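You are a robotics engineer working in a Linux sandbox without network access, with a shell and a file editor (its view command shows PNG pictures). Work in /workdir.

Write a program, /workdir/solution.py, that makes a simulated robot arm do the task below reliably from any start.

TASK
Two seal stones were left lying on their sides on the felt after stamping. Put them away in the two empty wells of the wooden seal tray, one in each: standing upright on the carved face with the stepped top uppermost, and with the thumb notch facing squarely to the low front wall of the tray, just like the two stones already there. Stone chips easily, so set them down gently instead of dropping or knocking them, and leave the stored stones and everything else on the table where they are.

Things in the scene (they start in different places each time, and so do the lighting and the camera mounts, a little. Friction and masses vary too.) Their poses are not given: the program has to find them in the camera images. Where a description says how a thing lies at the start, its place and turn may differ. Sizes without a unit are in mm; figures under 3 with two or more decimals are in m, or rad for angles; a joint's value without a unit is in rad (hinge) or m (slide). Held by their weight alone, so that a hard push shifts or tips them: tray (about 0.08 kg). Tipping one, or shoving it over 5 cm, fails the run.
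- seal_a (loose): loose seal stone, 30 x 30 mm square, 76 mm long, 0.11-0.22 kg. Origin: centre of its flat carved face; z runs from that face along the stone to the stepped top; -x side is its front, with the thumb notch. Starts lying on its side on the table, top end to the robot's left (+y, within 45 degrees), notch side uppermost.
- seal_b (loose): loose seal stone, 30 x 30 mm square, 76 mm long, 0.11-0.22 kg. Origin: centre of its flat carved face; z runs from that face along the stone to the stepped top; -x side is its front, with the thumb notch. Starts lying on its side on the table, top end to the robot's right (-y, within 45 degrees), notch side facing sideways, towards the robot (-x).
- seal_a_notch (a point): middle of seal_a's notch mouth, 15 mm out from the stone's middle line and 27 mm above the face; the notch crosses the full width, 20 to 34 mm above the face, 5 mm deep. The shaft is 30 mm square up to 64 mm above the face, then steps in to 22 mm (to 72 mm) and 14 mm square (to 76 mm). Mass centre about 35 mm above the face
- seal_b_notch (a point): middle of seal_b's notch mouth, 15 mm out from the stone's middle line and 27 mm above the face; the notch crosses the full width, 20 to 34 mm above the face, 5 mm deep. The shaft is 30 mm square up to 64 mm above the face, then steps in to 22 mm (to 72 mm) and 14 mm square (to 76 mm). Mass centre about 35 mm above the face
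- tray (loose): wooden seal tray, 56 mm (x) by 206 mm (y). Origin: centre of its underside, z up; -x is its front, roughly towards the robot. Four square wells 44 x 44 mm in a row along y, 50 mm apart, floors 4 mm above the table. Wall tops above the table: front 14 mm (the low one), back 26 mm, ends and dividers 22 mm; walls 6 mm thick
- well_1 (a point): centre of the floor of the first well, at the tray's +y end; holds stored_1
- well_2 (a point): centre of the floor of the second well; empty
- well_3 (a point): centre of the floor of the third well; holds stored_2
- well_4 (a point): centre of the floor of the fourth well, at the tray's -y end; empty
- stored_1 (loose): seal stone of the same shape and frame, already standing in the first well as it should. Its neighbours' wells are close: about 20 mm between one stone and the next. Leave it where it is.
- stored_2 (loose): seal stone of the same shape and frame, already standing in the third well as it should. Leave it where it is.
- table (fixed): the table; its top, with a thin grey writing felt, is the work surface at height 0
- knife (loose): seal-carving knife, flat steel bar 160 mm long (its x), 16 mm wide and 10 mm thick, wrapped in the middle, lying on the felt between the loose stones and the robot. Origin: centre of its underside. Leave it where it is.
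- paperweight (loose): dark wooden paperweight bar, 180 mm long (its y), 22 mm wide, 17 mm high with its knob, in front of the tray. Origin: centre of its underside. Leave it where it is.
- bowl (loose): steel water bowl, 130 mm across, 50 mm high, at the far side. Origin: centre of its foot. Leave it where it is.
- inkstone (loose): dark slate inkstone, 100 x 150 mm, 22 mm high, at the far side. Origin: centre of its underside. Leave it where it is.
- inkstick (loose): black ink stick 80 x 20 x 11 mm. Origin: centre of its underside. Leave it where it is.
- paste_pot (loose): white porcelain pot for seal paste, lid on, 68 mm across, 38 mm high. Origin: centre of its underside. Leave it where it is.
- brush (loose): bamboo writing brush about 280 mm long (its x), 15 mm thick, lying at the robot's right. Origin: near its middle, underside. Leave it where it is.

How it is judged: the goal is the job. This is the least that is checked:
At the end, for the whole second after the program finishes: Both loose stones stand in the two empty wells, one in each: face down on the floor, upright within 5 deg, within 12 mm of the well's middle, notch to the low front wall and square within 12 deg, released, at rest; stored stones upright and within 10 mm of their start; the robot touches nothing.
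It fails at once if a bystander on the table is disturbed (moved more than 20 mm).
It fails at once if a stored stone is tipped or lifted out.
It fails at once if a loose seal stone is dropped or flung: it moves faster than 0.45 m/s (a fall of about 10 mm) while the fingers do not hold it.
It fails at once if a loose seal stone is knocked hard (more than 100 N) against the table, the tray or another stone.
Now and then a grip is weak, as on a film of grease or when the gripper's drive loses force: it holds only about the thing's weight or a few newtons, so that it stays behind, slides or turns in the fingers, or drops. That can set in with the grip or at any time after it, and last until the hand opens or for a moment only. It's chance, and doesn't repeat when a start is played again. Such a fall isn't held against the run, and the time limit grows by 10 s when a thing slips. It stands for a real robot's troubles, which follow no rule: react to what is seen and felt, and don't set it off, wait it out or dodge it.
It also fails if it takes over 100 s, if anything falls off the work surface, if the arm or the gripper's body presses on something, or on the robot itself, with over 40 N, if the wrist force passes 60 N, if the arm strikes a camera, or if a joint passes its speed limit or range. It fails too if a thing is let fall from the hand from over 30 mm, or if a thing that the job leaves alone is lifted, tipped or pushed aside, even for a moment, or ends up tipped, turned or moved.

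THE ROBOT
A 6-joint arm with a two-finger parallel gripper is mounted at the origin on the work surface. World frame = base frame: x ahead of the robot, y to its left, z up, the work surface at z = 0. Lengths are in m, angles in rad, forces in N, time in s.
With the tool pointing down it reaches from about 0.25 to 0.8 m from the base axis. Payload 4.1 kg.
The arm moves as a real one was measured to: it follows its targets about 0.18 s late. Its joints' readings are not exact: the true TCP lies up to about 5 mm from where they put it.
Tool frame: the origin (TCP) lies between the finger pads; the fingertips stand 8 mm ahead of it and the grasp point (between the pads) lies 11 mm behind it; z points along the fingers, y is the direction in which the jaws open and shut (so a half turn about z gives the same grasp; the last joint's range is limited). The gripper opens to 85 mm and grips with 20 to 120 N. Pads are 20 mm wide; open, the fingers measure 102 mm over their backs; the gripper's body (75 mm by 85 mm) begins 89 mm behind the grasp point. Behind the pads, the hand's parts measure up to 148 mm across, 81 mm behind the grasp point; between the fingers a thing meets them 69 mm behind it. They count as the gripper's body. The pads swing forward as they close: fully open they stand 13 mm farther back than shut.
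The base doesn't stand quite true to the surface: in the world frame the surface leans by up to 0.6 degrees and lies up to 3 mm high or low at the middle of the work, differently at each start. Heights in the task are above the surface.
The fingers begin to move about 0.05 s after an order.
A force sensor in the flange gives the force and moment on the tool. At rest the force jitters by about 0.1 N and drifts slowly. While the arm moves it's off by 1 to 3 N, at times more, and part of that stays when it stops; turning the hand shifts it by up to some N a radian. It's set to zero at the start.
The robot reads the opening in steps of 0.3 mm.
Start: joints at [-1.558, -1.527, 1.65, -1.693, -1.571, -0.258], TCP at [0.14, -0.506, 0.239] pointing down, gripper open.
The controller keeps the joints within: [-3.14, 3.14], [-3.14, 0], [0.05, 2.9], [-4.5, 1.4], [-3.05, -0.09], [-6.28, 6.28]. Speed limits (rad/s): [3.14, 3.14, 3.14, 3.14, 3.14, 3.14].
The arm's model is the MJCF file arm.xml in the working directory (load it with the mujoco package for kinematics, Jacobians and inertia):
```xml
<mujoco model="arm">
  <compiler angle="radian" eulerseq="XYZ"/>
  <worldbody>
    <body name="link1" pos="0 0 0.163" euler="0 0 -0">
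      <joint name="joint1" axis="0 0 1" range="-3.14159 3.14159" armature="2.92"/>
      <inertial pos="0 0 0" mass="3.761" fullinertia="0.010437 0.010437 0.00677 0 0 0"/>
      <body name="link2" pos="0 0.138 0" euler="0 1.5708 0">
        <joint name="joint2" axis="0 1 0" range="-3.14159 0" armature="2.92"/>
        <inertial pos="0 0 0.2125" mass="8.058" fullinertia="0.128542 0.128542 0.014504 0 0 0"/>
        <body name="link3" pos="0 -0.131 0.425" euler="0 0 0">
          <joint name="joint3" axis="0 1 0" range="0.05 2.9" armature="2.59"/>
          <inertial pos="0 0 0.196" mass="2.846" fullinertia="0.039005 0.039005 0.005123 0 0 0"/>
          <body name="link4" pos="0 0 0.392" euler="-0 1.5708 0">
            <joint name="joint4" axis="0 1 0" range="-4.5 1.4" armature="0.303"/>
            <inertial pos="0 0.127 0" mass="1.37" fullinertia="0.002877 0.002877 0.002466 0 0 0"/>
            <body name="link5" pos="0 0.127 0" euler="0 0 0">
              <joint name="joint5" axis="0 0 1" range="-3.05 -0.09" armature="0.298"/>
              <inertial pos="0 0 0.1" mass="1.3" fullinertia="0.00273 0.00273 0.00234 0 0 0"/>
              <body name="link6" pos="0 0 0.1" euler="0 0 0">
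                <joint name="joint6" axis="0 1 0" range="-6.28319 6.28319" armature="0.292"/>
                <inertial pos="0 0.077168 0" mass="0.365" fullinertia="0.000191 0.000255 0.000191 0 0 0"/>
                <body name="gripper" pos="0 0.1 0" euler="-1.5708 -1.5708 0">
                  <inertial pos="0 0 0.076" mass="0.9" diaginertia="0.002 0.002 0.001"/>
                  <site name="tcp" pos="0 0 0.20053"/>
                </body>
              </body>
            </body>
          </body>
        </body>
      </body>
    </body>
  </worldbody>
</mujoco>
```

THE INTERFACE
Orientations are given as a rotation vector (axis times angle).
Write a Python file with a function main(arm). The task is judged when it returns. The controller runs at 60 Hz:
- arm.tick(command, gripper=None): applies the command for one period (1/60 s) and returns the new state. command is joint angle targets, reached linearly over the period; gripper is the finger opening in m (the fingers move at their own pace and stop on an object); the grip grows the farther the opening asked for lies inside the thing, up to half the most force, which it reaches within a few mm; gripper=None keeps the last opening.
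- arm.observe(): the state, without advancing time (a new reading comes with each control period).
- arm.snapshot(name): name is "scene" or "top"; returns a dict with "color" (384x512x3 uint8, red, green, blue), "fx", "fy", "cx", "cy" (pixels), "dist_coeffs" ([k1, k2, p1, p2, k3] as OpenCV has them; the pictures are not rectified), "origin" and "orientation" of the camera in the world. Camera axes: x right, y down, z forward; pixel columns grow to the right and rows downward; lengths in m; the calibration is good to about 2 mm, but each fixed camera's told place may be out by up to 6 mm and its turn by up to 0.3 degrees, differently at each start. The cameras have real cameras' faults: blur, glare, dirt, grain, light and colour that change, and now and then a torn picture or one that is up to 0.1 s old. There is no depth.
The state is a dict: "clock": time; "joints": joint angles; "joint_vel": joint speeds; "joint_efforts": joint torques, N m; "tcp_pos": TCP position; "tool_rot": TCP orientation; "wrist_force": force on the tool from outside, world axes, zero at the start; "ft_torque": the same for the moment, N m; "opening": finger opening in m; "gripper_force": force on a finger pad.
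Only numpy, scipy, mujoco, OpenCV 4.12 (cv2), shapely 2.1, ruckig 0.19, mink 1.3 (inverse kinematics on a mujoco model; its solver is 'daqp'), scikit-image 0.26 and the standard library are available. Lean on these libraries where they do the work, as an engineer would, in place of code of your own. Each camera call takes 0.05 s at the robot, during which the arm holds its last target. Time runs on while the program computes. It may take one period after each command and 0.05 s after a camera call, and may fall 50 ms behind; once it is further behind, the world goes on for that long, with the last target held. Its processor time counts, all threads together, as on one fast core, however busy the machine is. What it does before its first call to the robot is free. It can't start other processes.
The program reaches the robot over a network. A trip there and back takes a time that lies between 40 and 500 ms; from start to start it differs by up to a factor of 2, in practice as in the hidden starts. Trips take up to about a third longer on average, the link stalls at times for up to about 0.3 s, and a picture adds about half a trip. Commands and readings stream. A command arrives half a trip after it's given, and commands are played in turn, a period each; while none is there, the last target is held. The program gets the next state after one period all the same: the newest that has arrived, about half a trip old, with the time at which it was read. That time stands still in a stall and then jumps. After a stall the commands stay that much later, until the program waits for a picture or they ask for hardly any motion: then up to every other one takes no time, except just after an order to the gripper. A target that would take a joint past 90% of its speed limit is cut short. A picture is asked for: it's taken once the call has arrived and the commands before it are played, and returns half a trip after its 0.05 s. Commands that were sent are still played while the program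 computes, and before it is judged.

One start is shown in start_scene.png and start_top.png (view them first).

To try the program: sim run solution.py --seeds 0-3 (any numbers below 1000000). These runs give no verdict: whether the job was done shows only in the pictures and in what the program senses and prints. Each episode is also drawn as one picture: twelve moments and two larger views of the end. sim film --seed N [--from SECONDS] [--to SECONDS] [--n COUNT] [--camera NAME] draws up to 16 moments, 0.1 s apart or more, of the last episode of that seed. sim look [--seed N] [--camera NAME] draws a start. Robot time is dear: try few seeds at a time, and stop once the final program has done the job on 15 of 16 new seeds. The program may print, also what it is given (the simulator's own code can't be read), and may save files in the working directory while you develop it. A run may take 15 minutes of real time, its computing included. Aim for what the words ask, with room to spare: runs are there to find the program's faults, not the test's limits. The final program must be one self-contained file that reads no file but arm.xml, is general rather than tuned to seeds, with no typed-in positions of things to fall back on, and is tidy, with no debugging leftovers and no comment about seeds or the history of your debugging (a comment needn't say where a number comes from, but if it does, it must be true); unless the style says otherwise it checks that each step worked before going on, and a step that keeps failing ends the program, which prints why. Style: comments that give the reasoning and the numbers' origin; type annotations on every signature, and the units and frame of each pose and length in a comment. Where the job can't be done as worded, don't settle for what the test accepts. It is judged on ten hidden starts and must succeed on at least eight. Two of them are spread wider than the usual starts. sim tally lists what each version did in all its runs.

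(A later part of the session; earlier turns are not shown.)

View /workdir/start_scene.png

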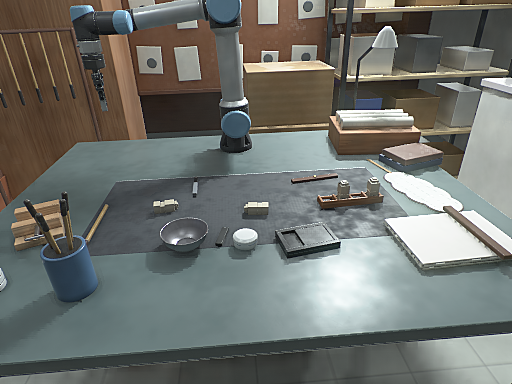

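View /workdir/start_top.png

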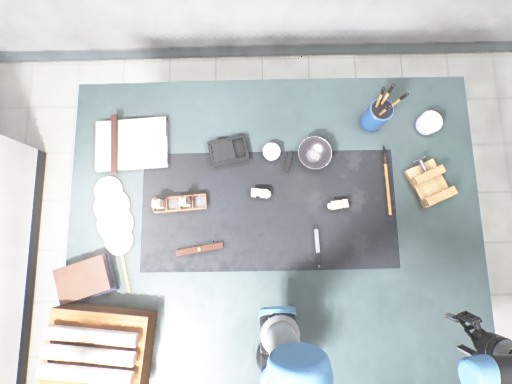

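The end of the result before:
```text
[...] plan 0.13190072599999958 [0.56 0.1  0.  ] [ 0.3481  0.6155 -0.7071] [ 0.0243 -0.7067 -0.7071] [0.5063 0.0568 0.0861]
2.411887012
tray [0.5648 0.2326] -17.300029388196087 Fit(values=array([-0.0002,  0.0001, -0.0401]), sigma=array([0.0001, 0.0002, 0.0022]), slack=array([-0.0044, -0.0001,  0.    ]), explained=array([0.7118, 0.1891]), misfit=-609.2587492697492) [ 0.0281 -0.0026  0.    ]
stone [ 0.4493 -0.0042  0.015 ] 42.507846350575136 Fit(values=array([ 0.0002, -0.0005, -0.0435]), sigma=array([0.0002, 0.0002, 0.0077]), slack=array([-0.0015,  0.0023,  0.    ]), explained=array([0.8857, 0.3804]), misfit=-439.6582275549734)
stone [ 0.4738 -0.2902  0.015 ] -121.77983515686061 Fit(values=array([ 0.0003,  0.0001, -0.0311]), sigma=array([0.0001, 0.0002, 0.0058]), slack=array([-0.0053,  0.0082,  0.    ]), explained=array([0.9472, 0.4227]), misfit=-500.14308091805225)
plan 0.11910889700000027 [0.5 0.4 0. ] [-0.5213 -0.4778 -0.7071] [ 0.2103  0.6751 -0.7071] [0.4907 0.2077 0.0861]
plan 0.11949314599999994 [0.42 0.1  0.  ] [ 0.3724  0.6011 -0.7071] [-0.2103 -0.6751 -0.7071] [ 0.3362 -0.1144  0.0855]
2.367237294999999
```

```bash
cd /workdir; time sim run dev.py --seeds 0
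```

```text
seed 0: ran (39.92 s, 1.7 s of it while the program computed)
  peaks (forces smoothed over 0.04 s; joint_speed as a share of its limit): {'wrist_N': 22.48, 'joint_speed': 0.76}
  printed:
    tray [0.5648 0.2327] -17.25939282036609 Fit(values=array([-0.0002,  0.0002, -0.0394]), sigma=array([0.0001, 0.0002, 0.0021]), slack=array([-0.0045, -0.0002,  0.    ]), explained=array([0.7103, 0.2763]), misfit=-652.5962557066855) [ 0.028  -0.0027  0.    ]
    stone [ 0.4493 -0.0042  0.015 ] 42.568104578568715 Fit(values=array([ 0.0001, -0.0005, -0.0424]), sigma=array([0.0002, 0.0002, 0.0078]), slack=array([-0.0013,  0.0023,  0.    ]), explained=array([0.886 , 0.4773]), misfit=-438.037322900891)
    stone [ 0.4738 -0.2902  0.015 ] -121.81641691810418 Fit(values=array([ 0.0003,  0.    , -0.0317]), sigma=array([0.0001, 0.0002, 0.0056]), slack=array([-0.0053,  0.0083,  0.    ]), explained=array([0.9479, 0.5423]), misfit=-503.59677057372005)
    plan 0.0 [0.5 0.4 0. ] [-0.5208 -0.4783 -0.7071] [ 0.2098  0.6753 -0.7071]
    grip 5.7667 0.026628 59.20657655115974
    27.5 0.027579 41.6296648979187
    28.5 0.02853 25.388521000022592
    29 0.029164000000000002 17.393143150984542
    sunk 0.005230914153010878
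    staged [0.0027 0.0046 0.    ] Fit(values=array([ 0.0027,  0.0046, -0.044 ]), sigma=array([0.0003, 0.0002, 0.0139]), slack=array([ 0.0077, -0.0046,  0.    ]), explained=array([0.6931, 0.143 ]), misfit=-95.89964020806958)
    tray Fit(values=array([-0.0002, -0.    ,  0.0004]), sigma=array([0.0001, 0.0002, 0.0021]), slack=array([ 0.    , -0.0001,  0.    ]), explained=array([0.7058, 0.1899]), misfit=-603.8995193298543)
    grip 18.9667 0.027579 59.56227421760559
    27.5 0.027579 56.24943137168884
    28.5 0.02853 33.92699897289276
    29 0.029164000000000002 22.54315393511206
    29.3 0.029481 15.595747791230679
    sunk 0.02565564931006311
    placed 33.6583 Fit(values=array([-0.0007,  0.0012, -0.0465]), sigma=array([0.0005, 0.0005, 0.0296]), slack=array([ 0.0001, -0.0006,  0.    ]), explained=array([0.4247, 0.1132]), misfit=-79.90579004687224)
    plan 33.6583 [0.42 0.1  0.  ] [ 0.3728  0.6009 -0.7071] [-0.2095 -0.6754 -0.7071]
    grip 37.8583 0.026628 59.18139633955434
    Traceback (most recent call last):
      File "/workdir/dev.py", line 1073, in main
        try: _main(_Spy(arm))
             ~~~~~^^^^^^^^^^^
      File "/workdir/dev.py", line 1055, in main
        job.stage(stone, (job.tray @ WELLS[number])[:3, 3])
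        ~~~~~~~~~^^^^^^^^^^^^^^^^^^^^^^^^^^^^^^^^^^^^^^^^^^
      File "/workdir/dev.py", line 987, in stage
        robot.move(path, 0.25, 1.5)
        ~~~~~~~~~~^^^^^^^^^^^^^^^^^
      File "/workdir/dev.py", line 601, in move
        joints = self.solve(path)
      File "/workdir/dev.py", line 595, in solve
        raise Failure("the hand's path is out of the arm's reach")
    program.Failure: the hand's path is out of the arm's reach
    
    log 3974622
seed 0 drawn, picture: /workdir/pics/film_6_0.png
1 run

real	0m59.674s
user	0m0.037s
sys	0m0.021s
```

```bash
cd /workdir; cat > t4.py <<'E'
import pickle,glob,time,sys
exec(open('dev.py').read()+open('dbg.py').read())
L=pickle.load(open(sys.argv[1],'rb'))
rows=[]
for m in L['marks']:
    sh=L['shots'][:m['nshots']]; r=[]
    for n in('top','scene'):
        s=[x[1] for x in sh if x[0]==n][-1]; v=View([s],m['shift']*(n=='scene'))
        h=moved(m['hand'],m['offset'])
        b=[(h@m['pose'],STONE),(h,hand_boxes(.03)[[0,1,3,4]])] if m['name'].startswith('held') else [(m['pose'],STONE)]
        c=v.project(corners(b[:1])).mean(0).astype(int)
        r+=[overlay(v,s['color'],[],(28,22),8,c),overlay(v,s['color'],b,(28,22),8,c)]
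    rows.append(np.hstack(r))
cv2.imwrite('a.png',np.vstack(rows))
for q,g,s in L['ticks'][::15]: print(round(s['clock'],2),s['tcp_pos']*1e3,round(g*1e3,1),round(s['opening']*1e3,1),round(s['gripper_force'],1),s['wrist_force'].round(1),q.round(2))
E
python t4.py data/r3974622.pkl
```

View /workdir/a.png

View /workdir/pics/film_6_0.png

```text
2.02 [ 140.4366 -505.8542  239.1547] 56.0 85.3 0.0 [-0.   0.2  0. ] [-1.56 -1.53  1.65 -1.69 -1.57 -0.26]
2.27 [ 140.8735 -505.0969  238.9072] 56.0 68.2 0.0 [-0.6 -0.5  0.1] [-1.47 -1.65  1.81 -1.8  -1.6  -0.08]
2.52 [ 169.3153 -463.3052  230.4011] 56.0 56.1 0.0 [-3.6 -3.  -0.1] [-1.13 -1.84  2.08 -1.97 -1.77  0.48]
2.76 [ 236.5097 -363.4858  209.7235] 56.0 56.1 0.0 [ 3.7  2.6 -3.8] [-0.72 -1.81  2.12 -1.96 -1.97  1.08]
3.02 [ 301.1473 -261.0408  187.9749] 56.0 56.1 0.0 [ 0.7 -5.3  0.2] [-0.37 -1.63  2.01 -1.8  -2.09  1.68]
3.27 [ 359.0913 -170.1582  170.0918] 56.0 56.1 0.0 [ 2.8 -3.4 -1.2] [-0.08 -1.33  1.72 -1.5  -2.09  2.28]
3.52 [428.1838 -64.8167 150.4275] 56.0 56.1 0.0 [ 4.7 -3.8 -5. ] [ 0.05 -1.09  1.44 -1.27 -2.04  2.61]
3.77 [473.7482  11.3254 134.572 ] 56.0 56.1 0.0 [ 4.3 -4.7 -3.5] [ 0.05 -1.09  1.44 -1.26 -2.04  2.61]
4.03 [479.564   23.1052 132.2569] 56.0 56.1 0.0 [ 2.5 -4.6 -3.5] [ 0.05 -1.08  1.45 -1.28 -2.04  2.61]
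4.26 [480.1257  23.8624 124.3541] 56.0 56.1 0.0 [ 3.6 -6.3 -2. ] [ 0.05 -1.04  1.51 -1.39 -2.04  2.61]
4.53 [480.3315  23.9395  82.3699] 56.0 56.1 0.0 [ 3.5 -4.2 -3.8] [ 0.05 -0.98  1.55 -1.49 -2.04  2.61]
4.78 [480.0604  23.9234  37.8027] 56.0 56.1 0.0 [ 2.1 -6.4 -4. ] [ 0.05 -0.97  1.56 -1.51 -2.04  2.61]
5.03 [479.8916  23.9113  22.9774] 56.0 56.1 0.0 [ 2.7 -5.2 -4.1] [ 0.05 -0.97  1.56 -1.51 -2.04  2.61]
5.28 [479.9528  23.917   21.8105] 41.0 49.8 0.0 [ 2.6 -5.6 -3.4] [ 0.05 -0.97  1.56 -1.51 -2.04  2.61]
5.53 [479.958   23.9173  21.7366] 26.0 35.5 0.0 [ 2.6 -5.7 -3.5] [ 0.05 -0.97  1.56 -1.51 -2.04  2.61]
5.77 [480.1311  23.8328  22.1099] 25.0 26.6 59.2 [ 3.  -5.   2.2] [ 0.05 -0.97  1.56 -1.51 -2.04  2.61]
6.03 [480.1038  23.8384  22.17  ] 25.0 26.6 59.1 [ 3.2 -5.7 -0.8] [ 0.05 -0.99  1.55 -1.48 -2.04  2.61]
6.27 [479.8539  23.9609  31.5108] 25.0 26.6 59.2 [ 1.8 -5.9 -6.5] [ 0.05 -1.01  1.54 -1.44 -2.04  2.61]
6.51 [480.0754  23.9802  47.7176] 25.0 26.6 59.2 [ 1.7 -5.7 -5.6] [ 0.06 -1.03  1.55 -1.47 -2.01  2.59]
6.77 [480.3802  33.6453  51.8751] 25.0 26.6 59.2 [ 3.1 -6.8 -7. ] [ 0.09 -1.15  1.65 -1.64 -1.86  2.45]
7.03 [482.8475  84.4187  60.3122] 25.0 26.6 59.2 [ 3.5 -5.6 -4.5] [ 0.1  -1.27  1.76 -1.82 -1.68  2.33]
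7.27 [486.2121 145.1318  68.1583] 25.0 26.6 59.2 [ 2.5 -2.  -3.7] [ 0.11 -1.35  1.88 -2.04 -1.47  2.23]
7.52 [489.9921 209.7947  73.3612] 25.0 26.6 59.2 [ 3.9 -2.7 -2.3] [ 0.11 -1.39  2.02 -2.29 -1.26  2.16]
7.78 [494.0435 277.1831  74.9374] 25.0 26.6 59.2 [ 2.8 -1.7 -0.6] [ 0.11 -1.35  2.14 -2.62 -1.03  2.13]
8.02 [497.8883 339.9604  72.8718] 25.0 26.6 59.2 [ 2.2 -3.6  0.1] [ 0.13 -1.25  2.2  -2.91 -0.88  2.14]
8.28 [498.3827 385.5564  69.9878] 25.0 26.6 59.3 [ 2.7 -1.9  1.1] [ 0.13 -1.24  2.2  -2.93 -0.87  2.14]
8.53 [497.9828 392.9476  67.1132] 25.0 26.6 59.3 [ 2.3 -1.9  1.8] [ 0.13 -1.21  2.21 -2.96 -0.87  2.14]
9.16 [497.8986 393.4868  57.3509] 27.5 26.6 59.3 [ 2.4 -2.4  2. ] [ 0.13 -1.21  2.21 -2.96 -0.87  2.14]
9.41 [497.9073 393.4879  57.3443] 27.5 27.6 41.6 [ 2.2 -2.4  2. ] [ 0.13 -1.21  2.21 -2.96 -0.87  2.14]
9.67 [497.906  393.4877  57.3377] 28.5 27.6 41.6 [ 2.  -2.6  1.9] [ 0.13 -1.21  2.21 -2.96 -0.87  2.14]
9.91 [497.906  393.4877  57.3377] 28.5 28.5 25.9 [ 2.2 -2.7  2. ] [ 0.13 -1.21  2.21 -2.96 -0.87  2.14]
10.16 [497.9048 393.4903  57.3399] 29.0 28.5 25.4 [ 2.3 -2.5  2.1] [ 0.13 -1.21  2.21 -2.96 -0.87  2.14]
10.42 [497.906  393.4877  57.3377] 29.0 29.2 17.5 [ 2.1 -2.6  2.2] [ 0.13 -1.21  2.21 -2.96 -0.87  2.14]
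10.67 [497.8988 393.4896  57.3352] 29.0 29.2 17.4 [ 2.4 -2.5  2.1] [ 0.13 -1.21  2.21 -2.96 -0.87  2.14]
10.92 [497.9    393.4869  57.333 ] 29.0 29.2 17.4 [ 2.3 -2.5  2.1] [ 0.13 -1.21  2.21 -2.96 -0.87  2.14]
11.16 [497.9177 393.4986  56.9667] 29.0 29.2 17.4 [ 1.8 -2.5  1.9] [ 0.13 -1.21  2.21 -2.96 -0.87  2.14]
11.41 [497.9538 393.5004  56.0138] 29.0 29.2 17.4 [ 2.1 -2.9  1.5] [ 0.13 -1.2   2.21 -2.97 -0.87  2.14]
11.66 [497.9919 393.5053  55.0102] 29.0 29.2 17.4 [ 2.2 -2.6  2.1] [ 0.13 -1.2   2.21 -2.97 -0.87  2.14]
11.92 [498.0288 393.51    53.9739] 29.0 29.2 17.4 [ 2.9 -2.5  1.9] [ 0.13 -1.2   2.21 -2.97 -0.87  2.14]
12.17 [498.0661 393.5147  52.969 ] 29.0 29.2 17.4 [ 2.6 -2.5  1.5] [ 0.13 -1.2   2.21 -2.98 -0.87  2.14]
12.42 [498.2348 393.6577  52.3496] 29.0 29.2 17.8 [ 1.4 -2.7  6.3] [ 0.13 -1.19  2.21 -2.98 -0.87  2.14]
12.67 [498.5468 393.9219  52.1674] 29.0 29.2 18.4 [ 0.7 -3.8 13.3] [ 0.13 -1.19  2.21 -2.98 -0.87  2.14]
12.9 [498.6243 393.9968  52.1376] 30.4 29.2 18.5 [ 0.8 -3.6 14.9] [ 0.13 -1.19  2.21 -2.98 -0.87  2.14]
13.17 [498.2673 393.6034  51.0658] 50.6 37.7 0.0 [ 2.3 -2.1  4. ] [ 0.13 -1.19  2.21 -2.98 -0.87  2.14]
13.42 [498.2091 393.596   50.972 ] 56.0 55.8 0.0 [ 2.3 -2.2  3.8] [ 0.13 -1.22  2.2  -2.95 -0.87  2.14]
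13.66 [497.9297 393.5079  62.1843] 56.0 56.1 0.0 [ 2.1 -2.7  2.1] [ 0.13 -1.35  2.16 -2.78 -0.87  2.14]
13.92 [498.6462 393.6855 112.2269] 56.0 56.1 0.0 [ 1.2 -3.9  3.9] [ 0.13 -1.38  2.15 -2.73 -0.87  2.14]
14.17 [497.5037 393.5621 130.7585] 56.0 56.1 0.0 [ 2.3 -1.9  4.1] [ 0.15 -1.41  2.07 -2.49 -0.92  1.86]
14.42 [483.8886 393.1785 134.512 ] 56.0 56.1 0.0 [ 2.5 -2.   2.6] [ 0.25 -1.43  1.91 -2.15 -1.11  1.42]
14.67 [455.5805 392.1003 141.3315] 56.0 56.1 0.0 [-0.5 -0.5  3.1] [ 0.38 -1.42  1.79 -1.97 -1.34  1.09]
14.91 [425.8191 389.5529 148.7826] 56.0 56.1 0.0 [-4.4 -1.8 -0.2] [ 0.51 -1.42  1.74 -1.9  -1.55  0.86]
16.29 [395.6989 386.1517 159.0084] 56.0 56.1 0.0 [-5.3 -1.6 -0.6] [ 0.53 -1.42  1.74 -1.89 -1.57  0.83]
16.55 [396.4419 386.2422 158.8288] 56.0 56.1 0.0 [-5.4 -1.2 -0.5] [ 0.49 -1.31  1.64 -1.91 -1.57  0.8 ]
16.8 [423.8288 390.4074 151.7471] 56.0 56.1 0.0 [-6.4 -1.1  0.6] [ 0.46 -1.19  1.53 -1.91 -1.57  0.77]
17.05 [487.6222 398.4581 132.757 ] 56.0 56.1 0.0 [-3.5 -2.1  0.2] [ 0.46 -1.19  1.53 -1.91 -1.57  0.77]
17.29 [499.311  399.8667 129.1219] 56.0 56.1 0.0 [-5.7 -2.  -0.3] [ 0.46 -1.18  1.55 -1.94 -1.57  0.77]
17.55 [500.4794 400.1826 114.9687] 56.0 56.1 0.0 [-5.5 -0.5 -0.7] [ 0.46 -1.14  1.62 -2.05 -1.57  0.77]
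17.79 [500.5146 400.1666  73.3461] 56.0 56.1 0.0 [-5.5 -2.3  0.3] [ 0.46 -1.11  1.65 -2.11 -1.57  0.77]
18.05 [500.1863 399.9856  45.3995] 56.0 56.1 0.0 [-5.3 -1.5  0.1] [ 0.46 -1.11  1.65 -2.11 -1.57  0.77]
18.29 [500.2235 400.0126  42.2277] 47.0 56.1 0.0 [-5.3 -1.7 -0.2] [ 0.46 -1.11  1.65 -2.11 -1.57  0.77]
18.55 [500.2346 400.0266  42.0152] 32.0 44.1 0.0 [-5.4 -1.8  0. ] [ 0.46 -1.11  1.65 -2.11 -1.57  0.77]
18.8 [500.2579 399.9932  42.0198] 25.0 31.4 0.0 [-5.5 -1.5 -0.2] [ 0.46 -1.11  1.65 -2.11 -1.57  0.77]
19.03 [500.4787 400.1362  42.4109] 25.0 27.6 59.6 [-5.4 -2.6  3.9] [ 0.46 -1.11  1.65 -2.11 -1.57  0.77]
19.3 [500.4281 400.123   42.4722] 25.0 27.6 59.3 [-5.  -1.9  0.6] [ 0.46 -1.13  1.62 -2.06 -1.57  0.77]
19.54 [500.0441 399.9229  52.3088] 25.0 27.6 59.3 [-5.3 -1.7 -2.2] [ 0.46 -1.14  1.61 -2.04 -1.57  0.77]
19.79 [500.2583 400.0468  68.4632] 25.0 27.6 59.3 [-5.9 -1.5 -2.1] [ 0.46 -1.14  1.61 -2.04 -1.57  0.96]
20.05 [500.1454 399.986   70.6789] 25.0 27.6 59.3 [-5.3 -1.8 -3.4] [ 0.46 -1.14  1.61 -2.04 -1.57  1.45]
20.3 [500.1191 399.9644  70.7875] 25.0 27.6 59.3 [-2.6  0.8 -2. ] [ 0.46 -1.14  1.61 -2.04 -1.57  1.95]
20.54 [500.112  399.9649  70.7926] 25.0 27.6 59.3 [-0.   0.4 -1.9] [ 0.46 -1.14  1.61 -2.04 -1.57  2.31]
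20.79 [500.1162 399.967   70.8014] 25.0 27.6 59.3 [ 1.8 -1.6 -2.4] [ 0.46 -1.14  1.61 -2.04 -1.57  2.34]
21.03 [500.1162 399.967   70.8014] 25.0 27.6 59.3 [ 2.5 -1.  -2.5] [ 0.46 -1.14  1.61 -2.04 -1.57  2.34]
21.86 [500.1196 399.8803  70.8028] 25.0 27.6 59.3 [ 2.7 -1.2 -2.1] [ 0.44 -1.16  1.64 -2.05 -1.57  2.31]
22.11 [500.7839 387.7306  70.7798] 25.0 27.6 59.3 [ 2.9 -0.7 -1.9] [ 0.37 -1.21  1.72 -2.08 -1.57  2.24]
22.36 [503.1495 348.8653  70.8497] 25.0 27.6 59.3 [ 2.3 -1.1 -2.3] [ 0.29 -1.26  1.79 -2.1  -1.57  2.16]
22.61 [504.2051 326.6516  70.8381] 25.0 27.6 59.3 [ 0.5 -0.7 -1.3] [ 0.26 -1.28  1.81 -2.1  -1.57  2.13]
22.86 [506.5502 286.0154  70.8729] 25.0 27.6 59.3 [ 4.  -1.  -2.8] [ 0.25 -1.27  1.8  -2.1  -1.57  2.12]
23.11 [507.9824 271.9831  70.8671] 25.0 27.6 59.3 [ 1.9 -1.4 -2. ] [ 0.22 -1.22  1.73 -2.08 -1.57  2.09]
23.37 [524.193  265.9674  70.8901] 25.0 27.6 59.3 [ 2.6 -0.4 -1.6] [ 0.2  -1.18  1.68 -2.06 -1.57  2.07]
23.61 [550.3274 257.8067  70.8849] 25.0 27.6 59.3 [ 3.1 -1.5 -2.9] [ 0.2  -1.18  1.67 -2.06 -1.57  2.07]
23.87 [567.0464 252.4703  70.7723] 25.0 27.6 59.3 [ 2.6 -1.3 -2.3] [ 0.2  -1.18  1.67 -2.06 -1.57  2.07]
24.82 [569.1738 251.8433  70.8038] 27.5 27.6 59.3 [ 2.7 -1.2 -2.7] [ 0.2  -1.18  1.67 -2.06 -1.57  2.07]
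25.09 [569.1748 251.8436  70.8111] 27.5 27.6 56.3 [ 2.7 -1.2 -2.8] [ 0.2  -1.18  1.67 -2.06 -1.57  2.07]
25.34 [569.1748 251.8436  70.8111] 28.5 27.6 56.2 [ 2.7 -1.1 -2.6] [ 0.2  -1.18  1.67 -2.06 -1.57  2.07]
25.58 [569.1748 251.8436  70.8111] 28.5 28.5 33.9 [ 2.9 -1.2 -2.8] [ 0.2  -1.18  1.67 -2.06 -1.57  2.07]
25.84 [569.1738 251.8433  70.8038] 29.0 28.5 33.9 [ 2.6 -1.2 -2.5] [ 0.2  -1.18  1.67 -2.06 -1.57  2.07]
26.09 [569.1768 251.8365  70.8038] 29.0 29.2 22.5 [ 2.7 -1.4 -2.6] [ 0.2  -1.18  1.67 -2.06 -1.57  2.07]
26.33 [569.1738 251.8433  70.8038] 29.3 29.2 22.5 [ 2.8 -1.3 -2.5] [ 0.2  -1.18  1.67 -2.06 -1.57  2.07]
26.59 [569.1748 251.8436  70.8111] 29.3 29.5 15.6 [ 2.6 -1.5 -2.5] [ 0.2  -1.18  1.67 -2.06 -1.57  2.07]
26.83 [569.1681 251.8422  70.7984] 29.3 29.5 15.6 [ 2.7 -1.3 -2.3] [ 0.2  -1.18  1.67 -2.06 -1.57  2.07]
26.92 [569.1745 251.8398  70.8038] 29.3 29.5 15.6 [ 2.7 -1.4 -2.6] [ 0.2  -1.18  1.67 -2.06 -1.57  2.07]
27.33 [569.2076 251.8502  70.1571] 29.3 29.5 15.6 [ 2.9 -1.1 -2.8] [ 0.2  -1.18  1.67 -2.07 -1.57  2.07]
27.59 [569.2421 251.8572  68.5892] 29.3 29.5 15.6 [ 2.7 -0.8 -1.8] [ 0.2  -1.17  1.68 -2.07 -1.57  2.07]
27.83 [569.285  251.8658  66.9307] 29.3 29.5 15.6 [ 2.1 -1.  -2.2] [ 0.2  -1.17  1.68 -2.08 -1.57  2.07]
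28.09 [569.3252 251.874   65.2473] 29.3 29.5 15.6 [ 2.7 -1.2 -2.1] [ 0.2  -1.17  1.68 -2.08 -1.57  2.07]
28.34 [569.3603 251.8811  63.5826] 29.3 29.5 15.6 [ 2.5 -1.  -1.7] [ 0.2  -1.17  1.68 -2.08 -1.57  2.07]
28.42 [569.3686 251.8828  63.0763] 29.3 29.5 15.6 [ 2.3 -1.2 -1.4] [ 0.2  -1.17  1.68 -2.09 -1.57  2.07]
28.84 [569.4043 251.89    60.4007] 29.3 29.5 15.6 [ 2.8 -0.8 -2.1] [ 0.2  -1.17  1.68 -2.09 -1.57  2.07]
29.09 [569.4247 251.8941  59.6146] 29.3 29.5 15.6 [ 3.  -1.2 -1.8] [ 0.2  -1.16  1.69 -2.09 -1.57  2.07]
29.34 [569.4251 251.8942  58.0344] 29.3 29.5 15.6 [ 2.8 -1.1 -1.6] [ 0.2  -1.16  1.69 -2.1  -1.57  2.07]
29.59 [569.4351 251.8962  56.2944] 29.3 29.5 15.6 [ 2.1 -1.  -2.1] [ 0.2  -1.16  1.69 -2.1  -1.57  2.07]
29.83 [569.4368 251.8966  54.6027] 29.3 29.5 15.6 [ 2.8 -0.8 -2.2] [ 0.2  -1.16  1.69 -2.11 -1.57  2.07]
30.08 [569.432  251.8956  52.8516] 29.3 29.5 15.6 [ 3.  -1.4 -1.9] [ 0.2  -1.16  1.69 -2.11 -1.57  2.07]
30.34 [569.4224 251.8936  51.0454] 29.3 29.5 15.6 [ 3.1 -1.1 -2. ] [ 0.2  -1.15  1.69 -2.11 -1.57  2.07]
30.58 [569.4039 251.8862  49.6298] 29.3 29.5 15.6 [ 3.1 -1.7 -2.1] [ 0.2  -1.15  1.7  -2.12 -1.57  2.07]
30.84 [569.395  251.8881  48.2071] 29.3 29.5 15.6 [ 3.1 -1.1 -1.4] [ 0.2  -1.15  1.7  -2.12 -1.57  2.07]
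31.09 [569.3706 251.8757  46.4927] 29.3 29.5 15.6 [ 2.8 -1.6 -1.8] [ 0.2  -1.15  1.7  -2.12 -1.57  2.07]
31.33 [569.6017 251.9262  45.2361] 29.3 29.5 16.6 [ 1.7 -2.   7.1] [ 0.2  -1.15  1.7  -2.13 -1.57  2.07]
31.59 [570.3762 252.0644  44.9486] 29.3 29.5 18.0 [-0.5 -2.7 20.5] [ 0.2  -1.15  1.7  -2.13 -1.57  2.07]
31.82 [570.4804 252.0633  44.902 ] 36.0 29.5 18.2 [-0.9 -3.3 22.2] [ 0.2  -1.15  1.7  -2.13 -1.57  2.07]
32.08 [569.4641 251.8761  43.0758] 44.0 32.0 0.1 [ 3.1 -1.1  0.1] [ 0.2  -1.15  1.7  -2.13 -1.57  2.07]
32.34 [569.4239 251.8902  43.0001] 44.0 44.1 0.0 [ 2.9 -1.3  0.1] [ 0.2  -1.16  1.69 -2.11 -1.57  2.07]
32.59 [569.2944 251.8566  43.3395] 44.0 44.1 0.0 [ 2.7 -1.8 -0.1] [ 0.2  -1.22  1.62 -1.97 -1.57  2.07]
32.84 [569.2767 251.8382  68.7098] 44.0 44.1 0.0 [ 2.8 -2.3 -1.2] [ 0.2  -1.24  1.59 -1.92 -1.57  2.07]
33.08 [569.9245 252.0101 115.365 ] 44.0 44.1 0.0 [ 3.5 -1.   0.9] [ 0.26 -1.32  1.66 -1.91 -1.57  2.13]
33.34 [556.5566 258.2081 131.8696] 44.0 44.1 0.0 [ 5.9 -3.2  0.1] [ 0.33 -1.41  1.73 -1.89 -1.57  2.2 ]
33.58 [496.0769 289.4663 151.482 ] 44.0 44.1 0.0 [ 2.2 -0.4  0.2] [ 0.33 -1.41  1.73 -1.89 -1.57  2.2 ]
34.5 [469.3279 301.82   159.0034] 56.0 50.1 0.0 [ 3.  -1.6  0.3] [ 0.28 -1.45  1.78 -1.92 -1.55  2.16]
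34.75 [468.9521 276.6215 157.8706] 56.0 56.1 0.0 [3.5 2.2 2. ] [-0.08 -1.65  2.03 -2.02 -1.39  1.85]
35.0 [467.0917 157.0851 152.8107] 56.0 56.1 0.0 [ 2.4 -3.2 -1.3] [-0.56 -1.72  2.13 -1.95 -1.2   1.43]
35.24 [462.7961  20.6853 145.633 ] 56.0 56.1 0.0 [ 3.1 -2.5  3.9] [-0.94 -1.56  2.01 -1.77 -1.07  1.05]
35.5 [ 459.0582 -128.8892  139.9383] 56.0 56.1 0.0 [ 2.1 -3.4  4.7] [-1.16 -1.29  1.73 -1.53 -0.99  0.8 ]
35.75 [ 453.9518 -269.0062  135.5829] 56.0 56.1 0.0 [ 3.2 -3.9  2.4] [-1.21 -1.2   1.62 -1.45 -0.97  0.75]
36.0 [ 449.5172 -324.9458  132.2435] 56.0 56.1 0.0 [ 3.2 -4.1  4.4] [-1.21 -1.2   1.62 -1.45 -0.97  0.75]
36.24 [ 449.1555 -329.8925  131.355 ] 56.0 56.1 0.0 [ 3.1 -3.3  4. ] [-1.21 -1.17  1.66 -1.51 -0.97  0.75]
36.49 [ 449.2298 -330.4442  108.2962] 56.0 56.1 0.0 [ 3.1 -4.2  4.1] [-1.21 -1.11  1.71 -1.63 -0.97  0.75]
36.75 [ 449.2259 -330.5143   61.4525] 56.0 56.1 0.0 [ 2.2 -3.1  3. ] [-1.21 -1.06  1.74 -1.71 -0.97  0.75]
37.0 [ 449.0676 -330.1454   28.0073] 56.0 56.1 0.0 [ 4.  -3.6  3.6] [-1.21 -1.06  1.74 -1.71 -0.97  0.75]
37.24 [ 449.0934 -330.1564   22.1697] 49.0 56.1 0.0 [ 2.9 -4.   4.2] [-1.21 -1.06  1.74 -1.71 -0.97  0.75]
37.5 [ 449.1039 -330.1842   21.7535] 34.0 43.4 0.0 [ 3.5 -4.2  4.3] [-1.21 -1.06  1.74 -1.71 -0.97  0.75]
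37.75 [ 449.1619 -330.2163   21.857 ] 25.0 28.8 22.2 [ 2.  -4.5 10.1] [-1.21 -1.06  1.74 -1.71 -0.97  0.75]
37.98 [ 449.2382 -330.3221   22.0952] 25.0 26.6 59.2 [ 2.1 -4.3 10.6] [-1.21 -1.06  1.74 -1.7  -0.97  0.75]
38.25 [ 448.9775 -330.052    24.8691] 25.0 26.6 59.1 [ 2.7 -4.3  1.4] [-1.21 -1.1   1.72 -1.65 -0.97  0.75]
```

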